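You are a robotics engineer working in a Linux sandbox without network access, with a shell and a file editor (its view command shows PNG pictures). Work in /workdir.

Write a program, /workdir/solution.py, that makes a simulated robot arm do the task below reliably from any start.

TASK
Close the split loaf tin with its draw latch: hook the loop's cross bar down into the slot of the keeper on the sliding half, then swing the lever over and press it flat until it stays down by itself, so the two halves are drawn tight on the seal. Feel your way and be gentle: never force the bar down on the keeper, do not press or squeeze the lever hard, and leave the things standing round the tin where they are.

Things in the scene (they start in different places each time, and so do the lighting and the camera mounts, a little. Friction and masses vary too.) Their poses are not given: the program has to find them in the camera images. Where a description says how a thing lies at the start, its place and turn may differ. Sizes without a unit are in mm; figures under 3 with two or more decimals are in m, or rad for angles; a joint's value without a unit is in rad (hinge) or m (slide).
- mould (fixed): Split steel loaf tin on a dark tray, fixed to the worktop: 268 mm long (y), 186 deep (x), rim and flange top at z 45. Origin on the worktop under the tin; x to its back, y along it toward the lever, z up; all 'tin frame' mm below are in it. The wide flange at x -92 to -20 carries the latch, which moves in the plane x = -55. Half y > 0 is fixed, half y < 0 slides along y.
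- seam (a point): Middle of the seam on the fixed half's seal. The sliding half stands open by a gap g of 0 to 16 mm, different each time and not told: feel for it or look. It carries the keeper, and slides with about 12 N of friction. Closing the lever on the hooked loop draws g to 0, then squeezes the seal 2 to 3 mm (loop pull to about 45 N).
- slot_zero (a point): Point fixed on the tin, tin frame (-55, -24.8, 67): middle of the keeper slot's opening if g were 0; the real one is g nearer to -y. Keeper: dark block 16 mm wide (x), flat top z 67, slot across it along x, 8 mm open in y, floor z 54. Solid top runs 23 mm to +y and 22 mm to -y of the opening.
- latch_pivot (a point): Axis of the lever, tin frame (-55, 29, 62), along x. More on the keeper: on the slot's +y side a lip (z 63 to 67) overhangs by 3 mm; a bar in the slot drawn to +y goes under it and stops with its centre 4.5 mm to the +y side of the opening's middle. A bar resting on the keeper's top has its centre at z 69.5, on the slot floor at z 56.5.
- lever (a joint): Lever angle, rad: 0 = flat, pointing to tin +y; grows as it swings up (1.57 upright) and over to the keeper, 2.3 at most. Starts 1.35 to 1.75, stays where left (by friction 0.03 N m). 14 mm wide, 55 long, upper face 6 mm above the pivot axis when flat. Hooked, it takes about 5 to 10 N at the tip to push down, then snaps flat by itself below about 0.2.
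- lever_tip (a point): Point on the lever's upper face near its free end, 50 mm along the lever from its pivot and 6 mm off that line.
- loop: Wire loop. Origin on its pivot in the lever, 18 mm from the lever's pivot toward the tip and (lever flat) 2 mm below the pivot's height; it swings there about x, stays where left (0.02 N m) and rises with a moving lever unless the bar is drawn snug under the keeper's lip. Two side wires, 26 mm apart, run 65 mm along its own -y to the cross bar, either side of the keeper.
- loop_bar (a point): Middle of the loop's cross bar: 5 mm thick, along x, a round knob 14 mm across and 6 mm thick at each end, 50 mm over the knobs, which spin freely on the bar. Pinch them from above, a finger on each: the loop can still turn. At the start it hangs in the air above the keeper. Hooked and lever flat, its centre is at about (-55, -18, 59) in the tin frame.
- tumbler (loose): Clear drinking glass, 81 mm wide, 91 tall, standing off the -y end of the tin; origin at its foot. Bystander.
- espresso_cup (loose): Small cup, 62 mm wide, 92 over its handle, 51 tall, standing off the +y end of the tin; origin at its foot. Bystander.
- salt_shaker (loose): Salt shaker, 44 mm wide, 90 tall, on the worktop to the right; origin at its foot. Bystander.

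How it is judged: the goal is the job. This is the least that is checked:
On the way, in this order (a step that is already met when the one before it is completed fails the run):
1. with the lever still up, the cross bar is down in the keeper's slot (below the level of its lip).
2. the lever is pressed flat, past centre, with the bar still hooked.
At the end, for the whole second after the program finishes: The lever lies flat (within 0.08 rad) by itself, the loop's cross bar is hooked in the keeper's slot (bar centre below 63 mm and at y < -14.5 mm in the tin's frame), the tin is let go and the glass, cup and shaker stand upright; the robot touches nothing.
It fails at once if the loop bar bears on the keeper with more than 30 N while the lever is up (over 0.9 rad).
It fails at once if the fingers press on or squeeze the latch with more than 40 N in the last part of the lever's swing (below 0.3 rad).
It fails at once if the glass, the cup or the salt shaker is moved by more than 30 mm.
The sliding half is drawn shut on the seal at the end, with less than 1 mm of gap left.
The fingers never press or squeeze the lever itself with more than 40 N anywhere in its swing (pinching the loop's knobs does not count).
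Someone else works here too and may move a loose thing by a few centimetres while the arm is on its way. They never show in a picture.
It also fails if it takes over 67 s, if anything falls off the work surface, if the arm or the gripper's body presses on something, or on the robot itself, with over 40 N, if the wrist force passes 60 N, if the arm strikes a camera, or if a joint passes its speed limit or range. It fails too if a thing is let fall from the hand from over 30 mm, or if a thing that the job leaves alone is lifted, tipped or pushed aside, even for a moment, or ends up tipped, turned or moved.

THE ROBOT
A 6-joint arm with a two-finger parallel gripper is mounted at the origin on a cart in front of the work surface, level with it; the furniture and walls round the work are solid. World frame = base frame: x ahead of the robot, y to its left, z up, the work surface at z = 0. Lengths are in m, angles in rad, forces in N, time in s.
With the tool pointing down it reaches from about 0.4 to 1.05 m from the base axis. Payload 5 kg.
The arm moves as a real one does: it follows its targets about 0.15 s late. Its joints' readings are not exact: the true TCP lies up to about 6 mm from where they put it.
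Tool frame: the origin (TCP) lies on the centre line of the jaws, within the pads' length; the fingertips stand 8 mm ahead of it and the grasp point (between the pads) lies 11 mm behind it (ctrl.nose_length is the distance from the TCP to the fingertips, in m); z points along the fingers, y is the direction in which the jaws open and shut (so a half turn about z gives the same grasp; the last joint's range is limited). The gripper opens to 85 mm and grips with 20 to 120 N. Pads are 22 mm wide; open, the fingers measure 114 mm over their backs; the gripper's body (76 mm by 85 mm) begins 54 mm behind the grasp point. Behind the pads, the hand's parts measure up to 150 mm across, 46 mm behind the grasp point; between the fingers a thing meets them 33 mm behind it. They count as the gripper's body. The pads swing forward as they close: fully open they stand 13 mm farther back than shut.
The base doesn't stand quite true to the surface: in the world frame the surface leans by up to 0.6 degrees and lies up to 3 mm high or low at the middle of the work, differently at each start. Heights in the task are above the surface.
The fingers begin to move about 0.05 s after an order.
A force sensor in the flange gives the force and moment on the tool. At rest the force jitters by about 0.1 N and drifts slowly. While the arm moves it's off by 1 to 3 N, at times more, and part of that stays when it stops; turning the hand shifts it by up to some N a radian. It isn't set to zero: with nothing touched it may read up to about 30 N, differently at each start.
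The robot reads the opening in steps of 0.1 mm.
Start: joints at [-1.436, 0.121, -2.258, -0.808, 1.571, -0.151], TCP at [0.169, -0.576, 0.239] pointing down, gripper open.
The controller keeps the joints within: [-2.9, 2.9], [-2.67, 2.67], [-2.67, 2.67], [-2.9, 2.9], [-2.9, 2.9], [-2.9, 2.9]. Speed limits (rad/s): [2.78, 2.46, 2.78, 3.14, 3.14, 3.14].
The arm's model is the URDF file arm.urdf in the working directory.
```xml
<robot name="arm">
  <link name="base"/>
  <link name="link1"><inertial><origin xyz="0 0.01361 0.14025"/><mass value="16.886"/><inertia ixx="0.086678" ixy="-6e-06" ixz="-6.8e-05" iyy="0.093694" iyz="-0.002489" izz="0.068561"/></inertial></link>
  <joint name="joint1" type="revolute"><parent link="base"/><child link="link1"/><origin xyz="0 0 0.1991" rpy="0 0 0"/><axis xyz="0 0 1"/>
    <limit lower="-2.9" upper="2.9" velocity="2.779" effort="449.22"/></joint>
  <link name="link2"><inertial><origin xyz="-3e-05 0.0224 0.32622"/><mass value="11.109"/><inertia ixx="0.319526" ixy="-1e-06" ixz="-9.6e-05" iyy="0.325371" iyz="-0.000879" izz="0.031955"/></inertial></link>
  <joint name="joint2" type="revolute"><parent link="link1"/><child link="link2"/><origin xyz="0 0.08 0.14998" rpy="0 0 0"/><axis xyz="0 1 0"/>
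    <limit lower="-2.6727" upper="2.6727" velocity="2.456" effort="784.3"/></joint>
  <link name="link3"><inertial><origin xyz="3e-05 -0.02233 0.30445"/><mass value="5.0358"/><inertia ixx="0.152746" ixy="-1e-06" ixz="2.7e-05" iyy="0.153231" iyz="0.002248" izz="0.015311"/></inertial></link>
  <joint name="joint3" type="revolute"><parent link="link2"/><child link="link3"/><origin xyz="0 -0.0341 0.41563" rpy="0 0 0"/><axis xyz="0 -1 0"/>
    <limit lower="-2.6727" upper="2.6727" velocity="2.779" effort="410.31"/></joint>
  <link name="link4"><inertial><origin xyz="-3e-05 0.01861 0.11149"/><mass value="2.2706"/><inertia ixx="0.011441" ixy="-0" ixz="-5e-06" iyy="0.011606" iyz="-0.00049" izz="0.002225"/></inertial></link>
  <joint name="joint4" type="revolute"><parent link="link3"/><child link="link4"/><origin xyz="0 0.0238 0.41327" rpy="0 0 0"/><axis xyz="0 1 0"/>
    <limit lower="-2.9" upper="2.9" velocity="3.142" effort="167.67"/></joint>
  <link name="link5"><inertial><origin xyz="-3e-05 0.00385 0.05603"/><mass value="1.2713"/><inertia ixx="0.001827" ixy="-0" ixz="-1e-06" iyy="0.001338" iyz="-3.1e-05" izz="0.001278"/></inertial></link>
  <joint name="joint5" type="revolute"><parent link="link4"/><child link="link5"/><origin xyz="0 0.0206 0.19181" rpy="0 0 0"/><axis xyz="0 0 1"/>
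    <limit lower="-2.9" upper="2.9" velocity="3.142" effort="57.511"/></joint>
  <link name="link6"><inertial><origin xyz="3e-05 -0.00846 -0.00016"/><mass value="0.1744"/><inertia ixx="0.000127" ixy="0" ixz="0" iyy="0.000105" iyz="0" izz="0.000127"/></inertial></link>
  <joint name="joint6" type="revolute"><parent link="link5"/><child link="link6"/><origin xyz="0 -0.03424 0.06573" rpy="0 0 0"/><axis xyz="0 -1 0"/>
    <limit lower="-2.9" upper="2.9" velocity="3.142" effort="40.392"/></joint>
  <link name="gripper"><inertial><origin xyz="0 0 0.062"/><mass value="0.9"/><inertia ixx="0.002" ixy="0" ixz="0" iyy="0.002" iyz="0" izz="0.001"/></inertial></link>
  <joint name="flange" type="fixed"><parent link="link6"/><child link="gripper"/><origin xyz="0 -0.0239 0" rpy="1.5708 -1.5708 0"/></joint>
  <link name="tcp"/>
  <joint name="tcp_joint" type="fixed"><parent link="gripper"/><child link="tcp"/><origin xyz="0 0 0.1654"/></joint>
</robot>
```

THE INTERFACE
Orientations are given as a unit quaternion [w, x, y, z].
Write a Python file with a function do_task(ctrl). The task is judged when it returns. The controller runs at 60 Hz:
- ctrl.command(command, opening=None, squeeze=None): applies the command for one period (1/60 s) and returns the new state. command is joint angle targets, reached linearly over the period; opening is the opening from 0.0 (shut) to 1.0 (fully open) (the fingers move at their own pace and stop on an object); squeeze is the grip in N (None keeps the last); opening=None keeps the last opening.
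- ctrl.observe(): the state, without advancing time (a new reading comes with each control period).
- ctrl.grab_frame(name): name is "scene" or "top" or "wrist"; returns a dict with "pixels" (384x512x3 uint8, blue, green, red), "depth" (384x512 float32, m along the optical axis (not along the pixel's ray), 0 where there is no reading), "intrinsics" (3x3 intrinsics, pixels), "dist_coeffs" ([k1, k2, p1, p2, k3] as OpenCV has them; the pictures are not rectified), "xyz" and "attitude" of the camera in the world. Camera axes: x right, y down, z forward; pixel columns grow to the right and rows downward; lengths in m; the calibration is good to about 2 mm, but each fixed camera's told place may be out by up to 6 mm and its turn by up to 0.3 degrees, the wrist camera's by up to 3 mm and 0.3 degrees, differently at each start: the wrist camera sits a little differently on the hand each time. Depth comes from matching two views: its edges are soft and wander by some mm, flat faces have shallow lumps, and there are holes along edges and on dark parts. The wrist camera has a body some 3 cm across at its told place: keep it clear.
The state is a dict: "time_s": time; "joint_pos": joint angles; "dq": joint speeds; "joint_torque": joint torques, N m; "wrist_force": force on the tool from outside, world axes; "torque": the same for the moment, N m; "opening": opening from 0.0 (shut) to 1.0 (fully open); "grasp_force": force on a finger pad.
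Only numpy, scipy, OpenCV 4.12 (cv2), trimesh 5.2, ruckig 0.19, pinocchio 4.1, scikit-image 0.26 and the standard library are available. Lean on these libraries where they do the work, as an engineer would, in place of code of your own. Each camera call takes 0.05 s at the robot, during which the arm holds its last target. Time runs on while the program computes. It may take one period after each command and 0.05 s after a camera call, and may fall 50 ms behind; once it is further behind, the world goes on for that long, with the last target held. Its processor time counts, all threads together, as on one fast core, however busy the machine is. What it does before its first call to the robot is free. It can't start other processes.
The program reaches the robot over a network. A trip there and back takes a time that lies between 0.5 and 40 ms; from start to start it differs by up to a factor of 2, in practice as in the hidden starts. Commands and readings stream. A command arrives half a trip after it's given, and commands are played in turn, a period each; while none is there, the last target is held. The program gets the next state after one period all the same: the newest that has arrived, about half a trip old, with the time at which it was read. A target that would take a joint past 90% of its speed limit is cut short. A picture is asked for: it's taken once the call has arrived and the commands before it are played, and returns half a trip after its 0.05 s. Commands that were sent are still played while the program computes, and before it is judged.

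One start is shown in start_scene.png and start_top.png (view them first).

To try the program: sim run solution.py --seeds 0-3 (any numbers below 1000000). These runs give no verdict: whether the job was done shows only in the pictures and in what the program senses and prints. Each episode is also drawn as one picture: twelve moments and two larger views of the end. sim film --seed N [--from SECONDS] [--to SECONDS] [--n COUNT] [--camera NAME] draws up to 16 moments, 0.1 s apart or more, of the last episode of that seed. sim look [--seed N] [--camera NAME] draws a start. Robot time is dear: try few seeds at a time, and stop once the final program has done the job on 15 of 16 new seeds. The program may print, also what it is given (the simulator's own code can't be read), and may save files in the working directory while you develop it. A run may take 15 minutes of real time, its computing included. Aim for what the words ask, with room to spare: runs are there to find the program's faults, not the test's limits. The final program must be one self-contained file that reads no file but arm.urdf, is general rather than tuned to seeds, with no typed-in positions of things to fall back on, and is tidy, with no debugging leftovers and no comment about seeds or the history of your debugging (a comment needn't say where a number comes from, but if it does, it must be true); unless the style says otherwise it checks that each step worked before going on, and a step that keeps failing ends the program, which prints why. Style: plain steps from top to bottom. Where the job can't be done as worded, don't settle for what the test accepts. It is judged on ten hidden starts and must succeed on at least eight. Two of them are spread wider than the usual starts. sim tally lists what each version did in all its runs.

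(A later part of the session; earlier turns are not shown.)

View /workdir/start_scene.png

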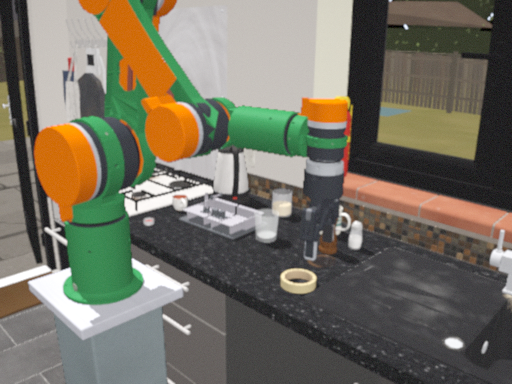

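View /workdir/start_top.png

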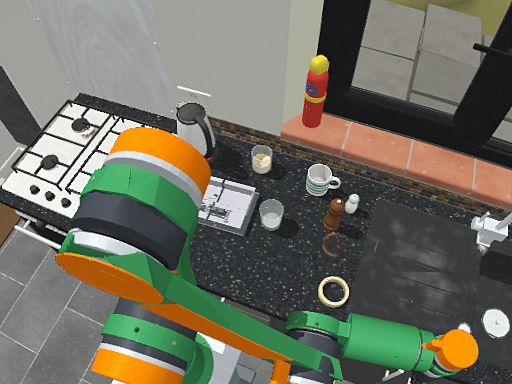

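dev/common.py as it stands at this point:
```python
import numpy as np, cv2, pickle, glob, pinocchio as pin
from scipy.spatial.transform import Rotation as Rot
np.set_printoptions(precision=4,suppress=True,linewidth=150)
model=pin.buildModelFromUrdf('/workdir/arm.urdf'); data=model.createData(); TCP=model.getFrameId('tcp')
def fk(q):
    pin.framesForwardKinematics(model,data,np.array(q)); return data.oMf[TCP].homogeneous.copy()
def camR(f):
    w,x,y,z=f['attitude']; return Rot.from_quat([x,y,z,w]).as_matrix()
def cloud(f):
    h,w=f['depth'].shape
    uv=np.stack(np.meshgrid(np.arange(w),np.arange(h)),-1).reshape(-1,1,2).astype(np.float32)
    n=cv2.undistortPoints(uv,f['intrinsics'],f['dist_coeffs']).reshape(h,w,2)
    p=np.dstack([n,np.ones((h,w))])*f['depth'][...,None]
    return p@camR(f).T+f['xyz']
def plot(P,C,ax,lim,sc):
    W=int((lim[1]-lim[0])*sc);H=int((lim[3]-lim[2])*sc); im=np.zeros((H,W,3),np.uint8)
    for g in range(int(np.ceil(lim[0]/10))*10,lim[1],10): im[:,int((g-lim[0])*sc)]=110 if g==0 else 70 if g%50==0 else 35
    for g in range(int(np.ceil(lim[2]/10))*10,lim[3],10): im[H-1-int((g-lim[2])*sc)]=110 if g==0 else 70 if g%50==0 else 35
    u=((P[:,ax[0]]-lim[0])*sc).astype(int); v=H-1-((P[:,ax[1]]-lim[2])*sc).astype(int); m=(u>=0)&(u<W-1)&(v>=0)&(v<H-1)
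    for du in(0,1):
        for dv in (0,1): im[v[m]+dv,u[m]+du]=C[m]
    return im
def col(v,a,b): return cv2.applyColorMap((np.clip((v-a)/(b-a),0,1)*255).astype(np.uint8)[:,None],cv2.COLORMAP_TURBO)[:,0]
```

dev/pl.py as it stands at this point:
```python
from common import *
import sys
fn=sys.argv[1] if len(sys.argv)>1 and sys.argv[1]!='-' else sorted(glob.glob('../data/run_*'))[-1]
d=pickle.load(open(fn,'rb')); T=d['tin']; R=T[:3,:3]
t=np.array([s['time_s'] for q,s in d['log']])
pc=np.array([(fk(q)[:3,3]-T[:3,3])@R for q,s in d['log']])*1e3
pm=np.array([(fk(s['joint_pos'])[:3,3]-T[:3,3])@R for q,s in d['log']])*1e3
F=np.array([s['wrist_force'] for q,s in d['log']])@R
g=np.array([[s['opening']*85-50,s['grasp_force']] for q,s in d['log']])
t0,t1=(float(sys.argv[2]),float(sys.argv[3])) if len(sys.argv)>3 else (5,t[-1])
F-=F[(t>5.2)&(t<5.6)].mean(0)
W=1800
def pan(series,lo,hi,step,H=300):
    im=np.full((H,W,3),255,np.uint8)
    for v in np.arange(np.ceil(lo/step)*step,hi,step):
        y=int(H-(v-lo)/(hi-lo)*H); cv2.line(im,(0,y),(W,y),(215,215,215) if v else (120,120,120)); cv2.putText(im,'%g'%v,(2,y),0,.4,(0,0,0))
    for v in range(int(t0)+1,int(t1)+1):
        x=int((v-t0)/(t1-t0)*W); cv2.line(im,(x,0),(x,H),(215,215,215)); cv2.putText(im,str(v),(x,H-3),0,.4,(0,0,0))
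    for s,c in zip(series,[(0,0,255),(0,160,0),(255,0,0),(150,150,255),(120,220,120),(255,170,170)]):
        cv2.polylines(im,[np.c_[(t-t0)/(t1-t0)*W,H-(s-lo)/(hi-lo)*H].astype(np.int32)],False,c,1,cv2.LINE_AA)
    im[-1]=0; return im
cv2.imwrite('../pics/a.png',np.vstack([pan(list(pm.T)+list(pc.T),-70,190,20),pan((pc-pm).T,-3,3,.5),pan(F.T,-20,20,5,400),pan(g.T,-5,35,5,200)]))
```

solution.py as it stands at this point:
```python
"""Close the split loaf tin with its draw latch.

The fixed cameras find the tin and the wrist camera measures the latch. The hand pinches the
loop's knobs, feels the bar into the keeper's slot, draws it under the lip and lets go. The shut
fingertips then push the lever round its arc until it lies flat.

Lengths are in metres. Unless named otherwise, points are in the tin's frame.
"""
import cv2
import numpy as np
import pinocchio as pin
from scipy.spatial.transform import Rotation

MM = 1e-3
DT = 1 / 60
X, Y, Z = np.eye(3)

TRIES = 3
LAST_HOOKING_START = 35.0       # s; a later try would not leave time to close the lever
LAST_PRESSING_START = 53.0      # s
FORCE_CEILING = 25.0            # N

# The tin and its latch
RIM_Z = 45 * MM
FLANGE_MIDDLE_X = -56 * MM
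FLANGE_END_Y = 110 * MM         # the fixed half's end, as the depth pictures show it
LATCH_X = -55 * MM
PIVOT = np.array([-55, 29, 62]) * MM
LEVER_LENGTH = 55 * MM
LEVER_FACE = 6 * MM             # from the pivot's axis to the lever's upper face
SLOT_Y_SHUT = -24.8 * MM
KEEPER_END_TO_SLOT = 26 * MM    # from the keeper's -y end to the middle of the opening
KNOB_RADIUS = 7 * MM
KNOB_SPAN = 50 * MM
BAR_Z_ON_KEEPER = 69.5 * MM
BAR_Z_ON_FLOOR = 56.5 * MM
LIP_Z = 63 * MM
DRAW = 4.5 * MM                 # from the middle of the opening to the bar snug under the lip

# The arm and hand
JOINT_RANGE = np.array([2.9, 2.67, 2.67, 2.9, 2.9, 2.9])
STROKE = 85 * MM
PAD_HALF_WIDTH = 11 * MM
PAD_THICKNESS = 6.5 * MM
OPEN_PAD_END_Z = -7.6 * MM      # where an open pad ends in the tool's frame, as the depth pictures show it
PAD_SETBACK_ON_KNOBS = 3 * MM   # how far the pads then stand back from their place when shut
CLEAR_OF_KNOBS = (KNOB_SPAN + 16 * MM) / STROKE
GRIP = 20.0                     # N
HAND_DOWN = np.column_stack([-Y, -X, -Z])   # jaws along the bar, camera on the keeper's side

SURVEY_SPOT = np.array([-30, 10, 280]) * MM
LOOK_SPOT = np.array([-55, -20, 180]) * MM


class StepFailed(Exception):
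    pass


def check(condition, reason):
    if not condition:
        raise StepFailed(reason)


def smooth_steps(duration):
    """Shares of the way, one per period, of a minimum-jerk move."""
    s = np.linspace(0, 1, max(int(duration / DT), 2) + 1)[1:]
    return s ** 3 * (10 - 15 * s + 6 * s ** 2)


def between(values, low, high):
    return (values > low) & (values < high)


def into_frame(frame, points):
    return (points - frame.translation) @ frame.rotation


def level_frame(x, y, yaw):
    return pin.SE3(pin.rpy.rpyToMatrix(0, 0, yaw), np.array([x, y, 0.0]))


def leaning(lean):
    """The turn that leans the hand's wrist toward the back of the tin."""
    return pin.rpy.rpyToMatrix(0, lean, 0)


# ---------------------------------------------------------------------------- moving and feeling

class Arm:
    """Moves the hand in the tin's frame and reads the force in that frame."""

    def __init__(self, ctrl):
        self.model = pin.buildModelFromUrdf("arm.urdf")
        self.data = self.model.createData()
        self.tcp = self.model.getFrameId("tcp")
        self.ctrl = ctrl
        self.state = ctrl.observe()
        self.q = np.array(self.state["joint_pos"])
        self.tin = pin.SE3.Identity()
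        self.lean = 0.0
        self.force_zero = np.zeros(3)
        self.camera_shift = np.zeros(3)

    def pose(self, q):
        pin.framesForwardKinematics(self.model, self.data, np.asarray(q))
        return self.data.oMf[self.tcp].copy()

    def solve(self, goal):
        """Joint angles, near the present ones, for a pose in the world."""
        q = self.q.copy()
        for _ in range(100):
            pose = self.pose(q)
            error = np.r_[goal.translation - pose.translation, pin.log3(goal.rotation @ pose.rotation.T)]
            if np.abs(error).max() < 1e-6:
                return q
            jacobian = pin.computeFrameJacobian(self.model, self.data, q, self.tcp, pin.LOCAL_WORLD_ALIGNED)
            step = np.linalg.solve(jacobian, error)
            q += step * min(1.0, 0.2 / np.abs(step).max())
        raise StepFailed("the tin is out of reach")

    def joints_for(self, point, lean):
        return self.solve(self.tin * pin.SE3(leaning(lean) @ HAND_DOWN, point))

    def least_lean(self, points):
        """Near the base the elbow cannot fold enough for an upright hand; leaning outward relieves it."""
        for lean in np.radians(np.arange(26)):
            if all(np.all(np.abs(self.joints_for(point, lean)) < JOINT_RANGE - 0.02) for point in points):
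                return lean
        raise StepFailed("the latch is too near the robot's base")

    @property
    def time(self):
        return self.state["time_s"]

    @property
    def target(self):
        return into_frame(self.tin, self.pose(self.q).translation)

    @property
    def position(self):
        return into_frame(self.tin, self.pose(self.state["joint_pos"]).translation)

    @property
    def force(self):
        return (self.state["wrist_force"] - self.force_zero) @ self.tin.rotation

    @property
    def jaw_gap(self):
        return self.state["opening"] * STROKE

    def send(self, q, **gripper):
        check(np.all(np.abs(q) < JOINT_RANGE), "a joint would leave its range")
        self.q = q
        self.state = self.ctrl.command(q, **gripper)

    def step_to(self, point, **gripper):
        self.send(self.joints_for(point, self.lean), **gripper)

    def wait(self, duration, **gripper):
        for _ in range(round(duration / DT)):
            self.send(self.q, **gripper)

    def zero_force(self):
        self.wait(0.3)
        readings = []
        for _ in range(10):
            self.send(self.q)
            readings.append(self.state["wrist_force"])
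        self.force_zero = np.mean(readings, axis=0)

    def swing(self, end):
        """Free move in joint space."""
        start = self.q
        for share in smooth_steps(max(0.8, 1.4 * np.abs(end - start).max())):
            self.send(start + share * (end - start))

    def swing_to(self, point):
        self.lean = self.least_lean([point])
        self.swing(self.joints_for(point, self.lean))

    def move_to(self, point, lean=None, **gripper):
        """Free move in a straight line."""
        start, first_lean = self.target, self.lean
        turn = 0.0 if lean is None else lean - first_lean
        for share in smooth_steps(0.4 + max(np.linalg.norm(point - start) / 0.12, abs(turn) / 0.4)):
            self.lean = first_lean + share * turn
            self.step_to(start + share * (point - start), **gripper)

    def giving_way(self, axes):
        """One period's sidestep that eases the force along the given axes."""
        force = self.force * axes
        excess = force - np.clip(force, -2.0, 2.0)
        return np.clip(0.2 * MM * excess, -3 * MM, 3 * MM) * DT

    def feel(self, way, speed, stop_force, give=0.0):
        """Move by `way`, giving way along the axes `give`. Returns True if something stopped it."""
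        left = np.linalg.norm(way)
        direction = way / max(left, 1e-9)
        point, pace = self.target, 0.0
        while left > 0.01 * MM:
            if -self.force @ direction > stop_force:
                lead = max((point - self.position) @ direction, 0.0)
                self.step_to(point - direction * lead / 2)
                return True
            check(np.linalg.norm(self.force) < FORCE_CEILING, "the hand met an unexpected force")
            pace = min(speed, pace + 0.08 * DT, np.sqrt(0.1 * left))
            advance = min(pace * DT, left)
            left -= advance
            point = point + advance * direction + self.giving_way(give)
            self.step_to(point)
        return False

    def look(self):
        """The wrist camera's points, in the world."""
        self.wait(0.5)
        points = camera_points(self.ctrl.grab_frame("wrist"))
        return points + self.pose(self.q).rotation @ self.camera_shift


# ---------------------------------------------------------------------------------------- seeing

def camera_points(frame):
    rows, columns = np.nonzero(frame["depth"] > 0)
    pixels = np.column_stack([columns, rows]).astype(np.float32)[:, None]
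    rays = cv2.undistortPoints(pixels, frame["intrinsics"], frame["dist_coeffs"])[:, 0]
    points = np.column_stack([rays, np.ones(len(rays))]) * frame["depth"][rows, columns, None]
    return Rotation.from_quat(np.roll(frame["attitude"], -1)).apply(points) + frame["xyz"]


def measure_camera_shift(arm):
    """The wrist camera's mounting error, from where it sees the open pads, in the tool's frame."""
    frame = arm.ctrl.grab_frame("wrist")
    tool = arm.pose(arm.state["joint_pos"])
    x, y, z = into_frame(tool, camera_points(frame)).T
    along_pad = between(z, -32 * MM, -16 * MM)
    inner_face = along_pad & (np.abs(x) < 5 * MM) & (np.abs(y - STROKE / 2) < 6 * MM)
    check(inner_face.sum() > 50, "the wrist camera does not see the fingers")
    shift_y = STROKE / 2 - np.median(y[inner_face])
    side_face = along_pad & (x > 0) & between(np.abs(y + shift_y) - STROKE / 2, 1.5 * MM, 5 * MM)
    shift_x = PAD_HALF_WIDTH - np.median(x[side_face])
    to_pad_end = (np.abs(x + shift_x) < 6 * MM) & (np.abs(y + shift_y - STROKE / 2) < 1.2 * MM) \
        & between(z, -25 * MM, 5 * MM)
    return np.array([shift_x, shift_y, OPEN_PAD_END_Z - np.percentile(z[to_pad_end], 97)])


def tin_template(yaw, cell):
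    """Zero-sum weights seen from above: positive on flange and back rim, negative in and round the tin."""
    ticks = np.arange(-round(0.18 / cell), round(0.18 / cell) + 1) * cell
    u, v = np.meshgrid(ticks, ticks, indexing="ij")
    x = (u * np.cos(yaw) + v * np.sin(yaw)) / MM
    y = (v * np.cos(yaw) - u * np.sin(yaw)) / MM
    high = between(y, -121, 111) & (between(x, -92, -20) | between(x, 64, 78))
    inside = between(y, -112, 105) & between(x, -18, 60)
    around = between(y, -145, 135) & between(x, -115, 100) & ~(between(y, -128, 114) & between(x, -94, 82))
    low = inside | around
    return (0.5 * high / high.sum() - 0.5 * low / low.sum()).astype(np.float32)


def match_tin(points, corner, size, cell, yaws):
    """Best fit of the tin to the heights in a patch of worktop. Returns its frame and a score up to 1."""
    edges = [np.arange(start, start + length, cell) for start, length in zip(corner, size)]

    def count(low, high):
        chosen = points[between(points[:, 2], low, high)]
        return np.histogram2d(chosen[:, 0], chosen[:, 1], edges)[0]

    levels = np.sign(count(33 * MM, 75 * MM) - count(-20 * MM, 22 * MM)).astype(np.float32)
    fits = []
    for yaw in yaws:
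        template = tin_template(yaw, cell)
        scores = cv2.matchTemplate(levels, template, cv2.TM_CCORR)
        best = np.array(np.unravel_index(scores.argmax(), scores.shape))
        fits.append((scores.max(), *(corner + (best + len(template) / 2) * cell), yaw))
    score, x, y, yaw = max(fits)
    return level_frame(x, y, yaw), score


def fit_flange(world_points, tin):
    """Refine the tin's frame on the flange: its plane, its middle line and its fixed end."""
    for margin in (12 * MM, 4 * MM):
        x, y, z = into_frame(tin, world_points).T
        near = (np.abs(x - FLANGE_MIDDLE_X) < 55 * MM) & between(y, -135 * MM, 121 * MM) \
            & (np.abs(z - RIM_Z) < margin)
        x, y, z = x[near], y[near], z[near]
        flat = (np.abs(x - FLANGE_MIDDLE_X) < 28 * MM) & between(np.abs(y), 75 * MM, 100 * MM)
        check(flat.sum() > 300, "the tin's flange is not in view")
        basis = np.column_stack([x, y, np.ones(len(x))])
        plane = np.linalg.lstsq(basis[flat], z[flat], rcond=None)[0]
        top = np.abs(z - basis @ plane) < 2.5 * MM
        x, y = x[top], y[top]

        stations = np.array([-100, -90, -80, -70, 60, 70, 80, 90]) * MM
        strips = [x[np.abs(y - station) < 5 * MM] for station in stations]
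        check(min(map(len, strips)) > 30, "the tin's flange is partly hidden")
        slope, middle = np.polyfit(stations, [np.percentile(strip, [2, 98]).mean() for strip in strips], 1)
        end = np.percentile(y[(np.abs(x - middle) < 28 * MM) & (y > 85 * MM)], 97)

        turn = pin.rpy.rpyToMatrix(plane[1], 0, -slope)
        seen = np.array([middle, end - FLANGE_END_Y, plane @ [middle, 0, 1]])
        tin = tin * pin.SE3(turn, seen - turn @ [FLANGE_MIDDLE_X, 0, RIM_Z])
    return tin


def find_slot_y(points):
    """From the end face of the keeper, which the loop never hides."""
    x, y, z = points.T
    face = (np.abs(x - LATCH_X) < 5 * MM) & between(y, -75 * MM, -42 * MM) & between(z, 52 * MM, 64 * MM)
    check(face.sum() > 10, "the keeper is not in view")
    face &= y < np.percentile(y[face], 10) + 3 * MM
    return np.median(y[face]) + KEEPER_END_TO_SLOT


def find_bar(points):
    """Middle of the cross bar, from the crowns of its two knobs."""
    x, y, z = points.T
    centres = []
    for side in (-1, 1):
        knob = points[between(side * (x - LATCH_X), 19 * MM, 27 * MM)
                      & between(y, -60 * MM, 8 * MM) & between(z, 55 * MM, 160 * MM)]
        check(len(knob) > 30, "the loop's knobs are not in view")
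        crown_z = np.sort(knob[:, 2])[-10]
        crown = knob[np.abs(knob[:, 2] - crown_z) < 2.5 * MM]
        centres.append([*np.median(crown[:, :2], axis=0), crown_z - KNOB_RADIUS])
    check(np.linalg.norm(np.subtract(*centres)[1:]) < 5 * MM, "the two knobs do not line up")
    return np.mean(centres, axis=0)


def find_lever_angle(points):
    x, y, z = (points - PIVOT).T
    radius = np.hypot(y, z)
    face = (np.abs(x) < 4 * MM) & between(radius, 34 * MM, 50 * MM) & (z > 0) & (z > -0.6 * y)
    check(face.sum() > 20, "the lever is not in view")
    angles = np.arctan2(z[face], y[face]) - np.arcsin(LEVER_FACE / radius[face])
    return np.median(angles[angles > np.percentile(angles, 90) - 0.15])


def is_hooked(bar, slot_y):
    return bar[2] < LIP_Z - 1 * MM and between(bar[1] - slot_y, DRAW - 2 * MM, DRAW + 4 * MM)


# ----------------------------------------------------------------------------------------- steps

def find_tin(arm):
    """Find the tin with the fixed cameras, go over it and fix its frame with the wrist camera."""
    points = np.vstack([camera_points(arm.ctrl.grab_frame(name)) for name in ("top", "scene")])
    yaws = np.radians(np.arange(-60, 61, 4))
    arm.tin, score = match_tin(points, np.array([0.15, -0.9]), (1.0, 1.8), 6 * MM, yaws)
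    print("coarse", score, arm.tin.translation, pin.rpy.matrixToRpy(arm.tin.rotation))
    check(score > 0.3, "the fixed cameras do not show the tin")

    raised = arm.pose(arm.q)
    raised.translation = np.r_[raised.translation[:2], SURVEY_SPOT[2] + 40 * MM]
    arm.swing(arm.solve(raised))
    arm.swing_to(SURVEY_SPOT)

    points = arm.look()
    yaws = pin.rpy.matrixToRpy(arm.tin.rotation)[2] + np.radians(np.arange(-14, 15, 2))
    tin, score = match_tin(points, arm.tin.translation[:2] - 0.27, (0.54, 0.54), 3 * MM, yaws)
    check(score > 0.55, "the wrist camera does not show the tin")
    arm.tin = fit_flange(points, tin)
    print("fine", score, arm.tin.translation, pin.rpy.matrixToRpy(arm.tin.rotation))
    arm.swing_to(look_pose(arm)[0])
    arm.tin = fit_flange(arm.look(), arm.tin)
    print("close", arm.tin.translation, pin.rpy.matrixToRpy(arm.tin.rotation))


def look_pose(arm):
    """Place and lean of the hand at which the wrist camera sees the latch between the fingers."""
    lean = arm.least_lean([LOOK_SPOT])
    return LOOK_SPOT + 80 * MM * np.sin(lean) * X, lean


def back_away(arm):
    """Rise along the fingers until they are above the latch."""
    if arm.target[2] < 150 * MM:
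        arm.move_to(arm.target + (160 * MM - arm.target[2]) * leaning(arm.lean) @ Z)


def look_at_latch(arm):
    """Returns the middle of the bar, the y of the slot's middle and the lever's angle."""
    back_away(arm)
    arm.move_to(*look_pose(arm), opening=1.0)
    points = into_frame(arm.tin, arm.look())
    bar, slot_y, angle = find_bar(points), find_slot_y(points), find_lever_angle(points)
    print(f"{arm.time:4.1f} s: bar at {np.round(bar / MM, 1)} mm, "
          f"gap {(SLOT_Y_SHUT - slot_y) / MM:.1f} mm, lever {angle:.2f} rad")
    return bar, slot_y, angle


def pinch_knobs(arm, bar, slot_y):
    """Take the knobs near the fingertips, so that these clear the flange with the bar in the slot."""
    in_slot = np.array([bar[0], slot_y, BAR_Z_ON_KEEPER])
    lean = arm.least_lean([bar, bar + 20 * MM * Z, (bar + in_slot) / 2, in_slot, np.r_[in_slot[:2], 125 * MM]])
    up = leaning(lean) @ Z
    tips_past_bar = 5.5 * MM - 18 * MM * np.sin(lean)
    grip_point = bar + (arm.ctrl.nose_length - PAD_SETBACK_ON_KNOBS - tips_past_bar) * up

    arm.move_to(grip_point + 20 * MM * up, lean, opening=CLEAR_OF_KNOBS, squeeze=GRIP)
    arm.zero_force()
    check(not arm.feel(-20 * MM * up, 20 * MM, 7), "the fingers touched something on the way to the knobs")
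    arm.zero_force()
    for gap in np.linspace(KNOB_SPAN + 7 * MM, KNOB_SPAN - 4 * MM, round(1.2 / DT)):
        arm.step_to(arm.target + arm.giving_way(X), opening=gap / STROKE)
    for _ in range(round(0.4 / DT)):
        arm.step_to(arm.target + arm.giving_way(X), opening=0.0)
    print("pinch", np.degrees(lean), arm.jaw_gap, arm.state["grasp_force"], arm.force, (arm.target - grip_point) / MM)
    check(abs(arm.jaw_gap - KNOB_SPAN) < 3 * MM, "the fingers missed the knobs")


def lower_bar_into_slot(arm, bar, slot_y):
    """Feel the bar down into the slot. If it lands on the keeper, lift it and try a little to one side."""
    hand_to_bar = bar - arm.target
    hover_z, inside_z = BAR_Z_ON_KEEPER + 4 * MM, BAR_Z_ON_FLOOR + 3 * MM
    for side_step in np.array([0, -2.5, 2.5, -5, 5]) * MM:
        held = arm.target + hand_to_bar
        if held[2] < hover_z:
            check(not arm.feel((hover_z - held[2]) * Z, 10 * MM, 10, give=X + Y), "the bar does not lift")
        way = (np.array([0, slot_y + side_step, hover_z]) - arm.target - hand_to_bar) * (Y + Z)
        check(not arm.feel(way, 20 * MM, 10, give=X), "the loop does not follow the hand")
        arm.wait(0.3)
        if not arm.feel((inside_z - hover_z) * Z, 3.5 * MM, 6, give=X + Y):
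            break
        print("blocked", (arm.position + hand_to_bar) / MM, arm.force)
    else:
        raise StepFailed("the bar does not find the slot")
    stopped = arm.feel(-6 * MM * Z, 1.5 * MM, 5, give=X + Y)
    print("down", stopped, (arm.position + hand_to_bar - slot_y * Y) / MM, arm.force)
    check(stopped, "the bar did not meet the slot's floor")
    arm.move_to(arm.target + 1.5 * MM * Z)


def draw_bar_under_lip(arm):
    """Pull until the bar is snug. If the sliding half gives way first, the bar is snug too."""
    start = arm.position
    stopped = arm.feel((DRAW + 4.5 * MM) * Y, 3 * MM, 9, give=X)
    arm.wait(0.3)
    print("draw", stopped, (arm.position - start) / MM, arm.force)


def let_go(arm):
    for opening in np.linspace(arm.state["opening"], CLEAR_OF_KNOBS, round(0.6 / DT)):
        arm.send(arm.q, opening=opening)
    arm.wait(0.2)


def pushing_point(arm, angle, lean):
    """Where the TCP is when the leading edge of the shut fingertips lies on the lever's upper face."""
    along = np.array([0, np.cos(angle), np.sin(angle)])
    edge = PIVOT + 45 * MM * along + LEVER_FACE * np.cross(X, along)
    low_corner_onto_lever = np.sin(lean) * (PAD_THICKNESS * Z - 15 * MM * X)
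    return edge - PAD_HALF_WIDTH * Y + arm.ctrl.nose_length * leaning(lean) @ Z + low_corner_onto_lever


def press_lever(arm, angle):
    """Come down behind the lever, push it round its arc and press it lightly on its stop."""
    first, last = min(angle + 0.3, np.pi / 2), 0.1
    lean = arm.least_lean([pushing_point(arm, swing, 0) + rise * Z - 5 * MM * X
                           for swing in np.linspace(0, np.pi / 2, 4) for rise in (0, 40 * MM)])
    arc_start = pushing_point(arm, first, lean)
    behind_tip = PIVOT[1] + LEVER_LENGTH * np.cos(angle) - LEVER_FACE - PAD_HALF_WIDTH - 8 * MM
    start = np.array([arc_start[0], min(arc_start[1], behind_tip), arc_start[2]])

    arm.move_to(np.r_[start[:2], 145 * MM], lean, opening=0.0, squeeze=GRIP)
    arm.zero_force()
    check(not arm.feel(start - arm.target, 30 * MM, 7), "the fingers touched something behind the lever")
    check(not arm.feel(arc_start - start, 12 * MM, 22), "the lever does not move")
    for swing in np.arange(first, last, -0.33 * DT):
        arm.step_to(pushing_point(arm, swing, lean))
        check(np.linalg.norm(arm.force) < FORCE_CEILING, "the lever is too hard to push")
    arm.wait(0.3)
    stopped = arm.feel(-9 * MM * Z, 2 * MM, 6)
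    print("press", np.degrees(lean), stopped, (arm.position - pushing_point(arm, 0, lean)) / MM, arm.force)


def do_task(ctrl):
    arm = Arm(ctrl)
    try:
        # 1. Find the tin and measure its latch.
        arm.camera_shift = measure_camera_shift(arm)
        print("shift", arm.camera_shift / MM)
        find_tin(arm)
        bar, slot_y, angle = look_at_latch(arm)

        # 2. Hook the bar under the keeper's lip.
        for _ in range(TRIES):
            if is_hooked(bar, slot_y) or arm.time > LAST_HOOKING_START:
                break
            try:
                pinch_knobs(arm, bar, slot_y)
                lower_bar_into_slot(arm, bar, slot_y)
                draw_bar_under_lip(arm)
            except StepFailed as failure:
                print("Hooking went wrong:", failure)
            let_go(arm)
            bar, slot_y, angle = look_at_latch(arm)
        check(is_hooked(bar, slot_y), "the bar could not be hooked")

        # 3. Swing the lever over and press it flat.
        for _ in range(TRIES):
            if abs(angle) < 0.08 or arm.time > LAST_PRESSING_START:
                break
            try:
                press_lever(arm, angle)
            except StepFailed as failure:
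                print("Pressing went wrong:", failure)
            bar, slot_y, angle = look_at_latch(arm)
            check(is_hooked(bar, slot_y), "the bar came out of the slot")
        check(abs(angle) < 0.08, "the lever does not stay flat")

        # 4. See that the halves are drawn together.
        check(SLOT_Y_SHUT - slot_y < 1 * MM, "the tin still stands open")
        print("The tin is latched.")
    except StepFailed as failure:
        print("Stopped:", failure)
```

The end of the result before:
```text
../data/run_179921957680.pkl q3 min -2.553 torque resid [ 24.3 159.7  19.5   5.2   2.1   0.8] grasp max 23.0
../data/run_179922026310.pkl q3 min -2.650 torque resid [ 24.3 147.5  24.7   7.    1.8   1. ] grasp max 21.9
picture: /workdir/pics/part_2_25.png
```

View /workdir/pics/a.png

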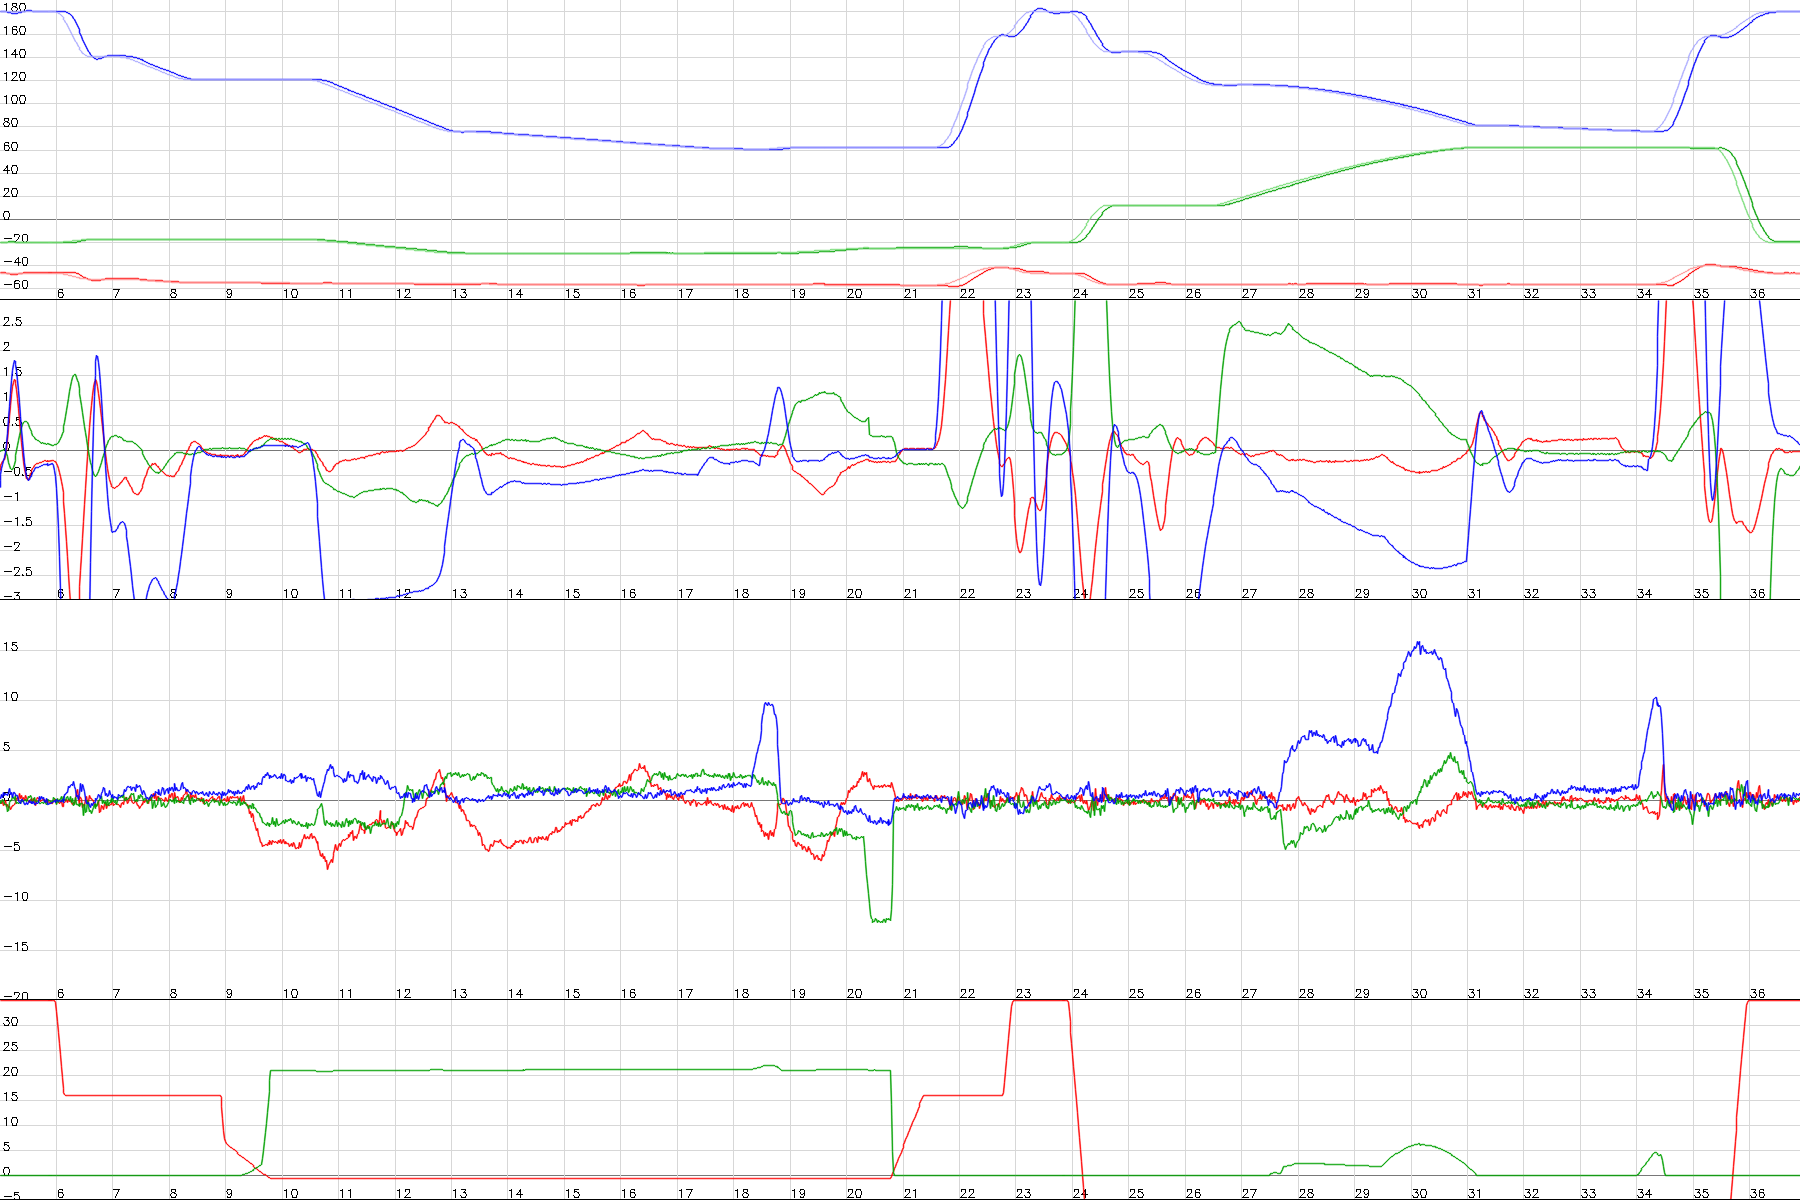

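```bash
cd /workdir; python - <<'E'
s=open('solution.py').read()
s=s.replace('''    hover_z, inside_z = BAR_Z_ON_KEEPER + 4 * MM, BAR_Z_ON_FLOOR + 3 * MM
''','''    hover_z, inside_z = BAR_Z_ON_KEEPER + 5 * MM, BAR_Z_ON_FLOOR + 4 * MM
''').replace('''        if not arm.feel((inside_z - hover_z) * Z, 3.5 * MM, 6, give=X + Y):
            break
''','''        arm.feel((inside_z - hover_z) * Z, 3.5 * MM, 6, give=X + Y)
        if (arm.position + hand_to_bar)[2] < LIP_Z + 1 * MM:
            break
''').replace("arm.feel(-6 * MM * Z, 1.5 * MM, 5","arm.feel(-7 * MM * Z, 1.5 * MM, 5")
s=s.replace("crown_z = np.sort(knob[:, 2])[-10]","crown_z = np.sort(knob[:, 2])[-20]").replace('check(len(knob) > 30','check(len(knob) > 40')
s=s.replace("FORCE_CEILING = 25.0            # N\n","FORCE_CEILING = 24.0            # N, while feeling the way\nLEVER_FORCE_CEILING = 32.0      # N, while swinging the lever\n")
s=s.replace('< FORCE_CEILING, "the lever is too hard','< LEVER_FORCE_CEILING, "the lever is too hard').replace("PIVOT + 45 * MM * along","PIVOT + 47 * MM * along")
open('solution.py','w').write(s)
E
cat > dev/stress_lean.py <<'E'
exec(open('/workdir/dev/logged.py').read())
_l=sol.Arm.least_lean
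sol.Arm.least_lean=lambda self,p: max(_l(self,p),np.radians({1:12 if p[0][2]<0.2 else 0,5:15,8:20}[len(p)]))
E
cat > dev/stress_slot.py <<'E'
exec(open('/workdir/dev/logged.py').read())
_f=sol.lower_bar_into_slot
sol.lower_bar_into_slot=lambda arm,bar,y:_f(arm,bar,y+0.005)
E
sim run dev/stress_lean.py --seeds 11; sim run dev/stress_slot.py --seeds 20
```

```text
seed 11: ran (29.68 s, 0.33 s of it while the program computed)
  peaks (forces smoothed over 0.04 s; joint_speed as a share of its limit): {'wrist_N': 39.38, 'joint_speed': 0.42}
  printed:
    shift [ 2.763 -1.631 -1.13 ]
    coarse 0.7556792 [ 0.525 -0.057  0.   ] [ 0.     0.    -0.279]
    fine 0.8208454 [ 0.526 -0.05  -0.006] [-0.    -0.    -0.273]
    close [ 0.529 -0.051 -0.005] [ 0.002 -0.    -0.286]
     6.5 s: bar at [-56.4 -19.2 117.9] mm, gap 13.9 mm, lever 1.39 rad
    pinch 14.999999999999998 0.025750819672131147 19.588007926940918 [39.027  0.978 -1.766] [ 1.032  0.    -0.   ]
    Hooking went wrong: the fingers missed the knobs
    13.7 s: bar at [-56.3 -20.9 115.1] mm, gap 13.7 mm, lever 1.39 rad
    pinch 14.999999999999998 0.026043442622950816 19.537585456855595 [38.01   0.487 -1.27 ] [ 1.011  0.    -0.   ]
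    Hooking went wrong: the fingers missed the knobs
    21.0 s: bar at [-56.4 -22.7 112.2] mm, gap 14.0 mm, lever 1.38 rad
    pinch 14.999999999999998 0.025897131147540987 19.609143063426018 [38.984  0.881  0.066] [ 1.103  0.    -0.   ]
    Hooking went wrong: the fingers missed the knobs
    28.3 s: bar at [-56.5 -24.1 109.3] mm, gap 13.6 mm, lever 1.37 rad
    Stopped: the bar could not be hooked
    /workdir/data/run_179922036970.pkl
seed 11 drawn, picture: /workdir/pics/film_16_11.png
1 run
seed 20: ran (47.58 s, 0.16 s of it while the program computed)
  peaks (forces smoothed over 0.04 s; joint_speed as a share of its limit): {'wrist_N': 16.04, 'joint_speed': 0.42}
  printed:
    shift [-0.006 -0.616  0.648]
    coarse 0.61765504 [0.507 0.087 0.   ] [ 0. -0.  0.]
    fine 0.8682488 [ 0.494  0.098 -0.002] [-0.001  0.     0.033]
    close [ 0.494  0.097 -0.002] [-0.002 -0.     0.025]
     6.3 s: bar at [-56.2 -28.1 109.2] mm, gap 6.9 mm, lever 1.59 rad
    pinch 7.0 0.04945327868852459 20.87441559880972 [-2.475 -2.27   1.075] [-0.151  0.     0.   ]
    blocked [-56.334 -26.567  70.239] [-4.574  2.396  7.385]
    blocked [-57.28  -29.158  70.193] [4.001 0.94  7.919]
    blocked [-56.256 -24.111  70.234] [-5.339  1.853  7.792]
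    down True [-56.425  -4.77   57.379] [-3.519  1.739  5.945]
    draw True [-0.053  3.262  1.233] [ -0.231 -11.388  -2.365]
    33.2 s: bar at [-56.5 -28.5  57.6] mm, gap 6.9 mm, lever 1.41 rad
    press 6.000000000000001 True [ 0.119 -0.821 -0.601] [-1.543 -0.657  6.982]
    46.2 s: bar at [-56.7 -18.7  59.7] mm, gap -0.9 mm, lever -0.01 rad
    The tin is latched.
    /workdir/data/run_179922046699.pkl
seed 20 drawn, picture: /workdir/pics/film_17_20.png
1 run
```

```bash
cd /workdir; sim film --seed 11 --from 9.5 --to 11.2 --n 4 --camera wrist; cat > dev/t7.py <<'E'
from common import *
import sys,os; sys.path.insert(0,'/workdir'); os.chdir('..'); import solution as S
for fn in sorted(glob.glob('data/run_*'))[-int(sys.argv[1]):]:
    d=pickle.load(open(fn,'rb')); tin=pin.SE3(d['tin']); print(fn)
    for f in d['frames'][3:]:
        P=S.camera_points(f)+fk(f['s']['joint_pos'])[:3,:3]@d['shift']
        t=tin.inverse()*S.fit_flange(P,tin); p=S.into_frame(tin,P)*1e3
        k=p[(abs(p[:,2]-67)<1.5)&(abs(p[:,0]+55)<12)&(p[:,1]<-30)&(p[:,1]>-70)]
        print('  ',(t.translation*1e3).round(1),np.degrees(pin.rpy.matrixToRpy(t.rotation)).round(2),'keeper x %.1f z %.1f'%(np.median(k[:,0]),np.median(k[:,2])),(S.find_bar(p/1e3)*1e3).round(1))
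E
cd dev; python t7.py 4
```

View /workdir/pics/part_3_11.png

```text
picture: /workdir/pics/part_3_11.png
data/run_179921957680.pkl
   [ 0.4  0.2 -0.5] [ 0.07 -0.    0.1 ] keeper x -55.6 z 66.5 [-54.9 -20.2 115.9]
   [-0.   1.1 -0. ] [-0.  0. -0.] keeper x -56.5 z 66.9 [-54.9 -20.4 117.2]
   [-0.1  0.8  0. ] [0.03 0.   0.1 ] keeper x -56.6 z 67.0 [-55.2 -20.5 117.2]
   [0.1 1.1 0. ] [-0.01 -0.    0.01] keeper x -56.7 z 67.0 [-55.8 -31.8  57.9]
   [-0.1  1.1  0.1] [ 0.06 -0.    0.12] keeper x -56.4 z 67.1 [-56.2 -17.7  60. ]
data/run_179922026310.pkl
   [-0.   0.1 -0.3] [-0.04  0.    0.12] keeper x -55.8 z 66.6 [-55.1 -18.2 117.6]
   [ 0. -0. -0.] [-0.   -0.   -0.01] keeper x -56.6 z 67.0 [-55.2 -18.1 118.2]
   [-0.1  0.4  0. ] [ 0.04 -0.   -0.01] keeper x -56.7 z 66.9 [-55.4 -17.8 118.3]
   [-0.   0.3  0.1] [ 0.04 -0.   -0.01] keeper x -56.6 z 66.9 [-56.5 -25.7  57.7]
   [0.  0.7 0. ] [ 0.04  0.   -0.  ] keeper x -56.6 z 66.9 [-56.5 -17.7  60. ]
data/run_179922036970.pkl
   [-2.3  0.7 -0.6] [-0.13 -0.    0.71] keeper x -57.4 z 66.6 [-57.1 -19.3 115.9]
   [ 0. -0.  0.] [ 0.   -0.   -0.03] keeper x -57.8 z 67.0 [-56.4 -18.8 117.9]
   [-0.1  0.1  0.1] [0.   0.   0.01] keeper x -57.7 z 67.1 [-56.4 -19.2 117.9]
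   [-0.   0.   0.1] [ 0.02 -0.   -0.03] keeper x -57.4 z 67.0 [-56.3 -20.9 115.1]
   [-0.  -0.1  0.1] [0.03 0.   0.02] keeper x -57.2 z 67.1 [-56.4 -22.7 112.2]
   [ 0.  -0.1  0.1] [ 0.   -0.   -0.05] keeper x -57.6 z 67.0 [-56.5 -24.1 109.3]
data/run_179922046699.pkl
   [-0.   0.6 -0.2] [0.08 0.   0.46] keeper x -56.2 z 66.8 [-55.8 -27.7 108.6]
   [ 0. -0.  0.] [-0. -0.  0.] keeper x -56.6 z 66.9 [-56.  -27.7 109.2]
   [-0.1 -0.6  0. ] [ 0.01 -0.   -0.03] keeper x -56.4 z 66.8 [-56.2 -28.1 109.2]
   [-0.2 -0.7  0. ] [0.02 0.   0.07] keeper x -56.5 z 66.9 [-56.5 -28.5  57.6]
   [-0.1  0.1  0.1] [ 0.03  0.   -0.05] keeper x -56.7 z 66.9 [-56.7 -18.7  59.7]
```

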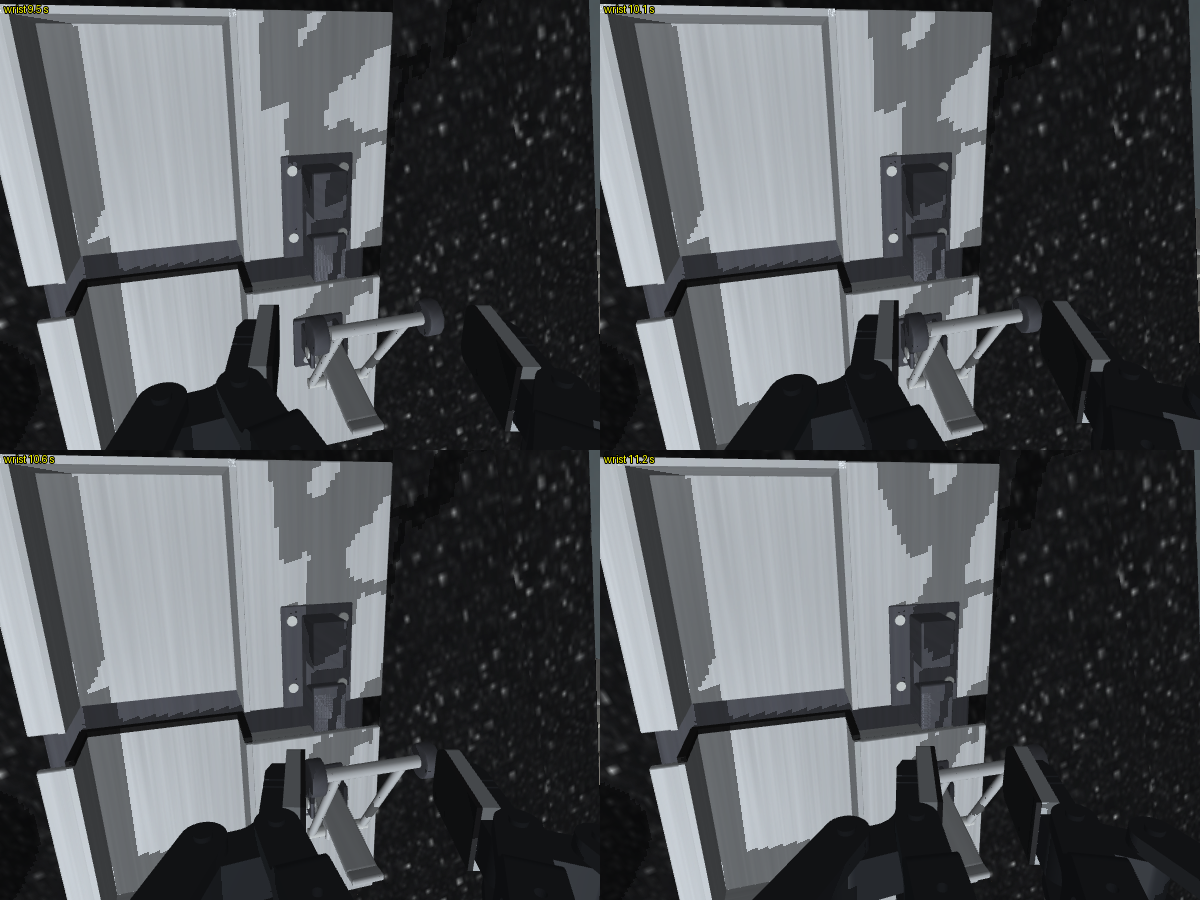

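```bash
cd /workdir; python - <<'E'
s=open('solution.py').read()
a=s.index("def pinch_knobs"); b=s.index("def lower_bar_into_slot")
s=s[:a]+'''def pinch_knobs(arm, bar, slot_y):
    """Take the knobs near the fingertips, so that these clear the flange with the bar in the slot."""
    over_slot = np.array([bar[0], slot_y, BAR_Z_ON_KEEPER])
    lean = arm.least_lean([bar, (bar + over_slot) / 2, over_slot])
    up = leaning(lean) @ Z
    tips_past_bar = 6.5 * MM - 6 * MM * np.sin(lean)
    grip_point = bar + (arm.ctrl.nose_length - PAD_SETBACK_ON_KNOBS - tips_past_bar) * up

    arm.move_to(grip_point + 20 * MM * up, lean, opening=CLEAR_OF_KNOBS, squeeze=GRIP)
    arm.zero_force()
    check(not arm.feel(-20 * MM * up, 20 * MM, 7), "the fingers touched something on the way to the knobs")
    arm.zero_force()
    for gap in np.linspace(KNOB_SPAN + 7 * MM, KNOB_SPAN - 7 * MM, round(1.6 / DT)):
        arm.step_to(arm.target + arm.giving_way(X), opening=gap / STROKE)
        check(np.linalg.norm(arm.force) < 18, "only one finger met a knob")
    print("pinch", np.degrees(lean), arm.jaw_gap, arm.state["grasp_force"], arm.force, (arm.target - grip_point) / MM)
    check(abs(arm.jaw_gap - KNOB_SPAN) < 3 * MM and arm.state["grasp_force"] > GRIP / 2,
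          "the fingers missed the knobs")


'''+s[b:]
s=s.replace("FLANGE_MIDDLE_X = -56 * MM\n","").replace("FLANGE_MIDDLE_X","LATCH_X").replace("JOINT_RANGE - 0.02)","JOINT_RANGE - 0.015)")
s=s.replace('''"""Refine the tin's frame on the flange: its plane, its middle line and its fixed end."""''','''"""Refine the tin's frame on the flange: its plane, its middle line (the latch's) and its fixed end."""''')
open('solution.py','w').write(s)
E
sed -i 's/5:15/3:15/' dev/stress_lean.py; sim run dev/stress_lean.py --seeds 11; cd dev; python pl.py
```

View /workdir/pics/a.png

```text
seed 11: ran (40.7 s, 0.06 s of it while the program computed)
  peaks (forces smoothed over 0.04 s; joint_speed as a share of its limit): {'wrist_N': 12.84, 'joint_speed': 0.42}
  printed:
    shift [ 2.763 -1.631 -1.13 ]
    coarse 0.7467067 [ 0.531 -0.051  0.   ] [ 0.     0.    -0.279]
    fine 0.8167596 [ 0.526 -0.049 -0.006] [-0.    -0.    -0.272]
    close [ 0.527 -0.052 -0.005] [ 0.002 -0.    -0.286]
     6.3 s: bar at [-55.5 -18.6 118. ] mm, gap 13.5 mm, lever 1.39 rad
    pinch 14.999999999999998 0.04959959016393442 21.001998782157898 [-4.203 -1.416  1.718] [-0.447  0.    -0.   ]
    down True [-55.736   0.134  58.76 ] [-2.289  1.55   5.601]
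    draw True [0.069 3.885 1.138] [ -1.575 -11.205  -1.352]
    24.6 s: bar at [-56.3 -34.8  58.2] mm, gap 13.7 mm, lever 1.82 rad
    press 20.0 True [ 0.139 -0.836  0.018] [-2.861 -0.272  6.424]
    39.3 s: bar at [-56.6 -18.1  59.7] mm, gap -1.7 mm, lever -0.00 rad
    The tin is latched.
    /workdir/data/run_179922069412.pkl
seed 11 drawn, picture: /workdir/pics/film_18_11.png
1 run
```

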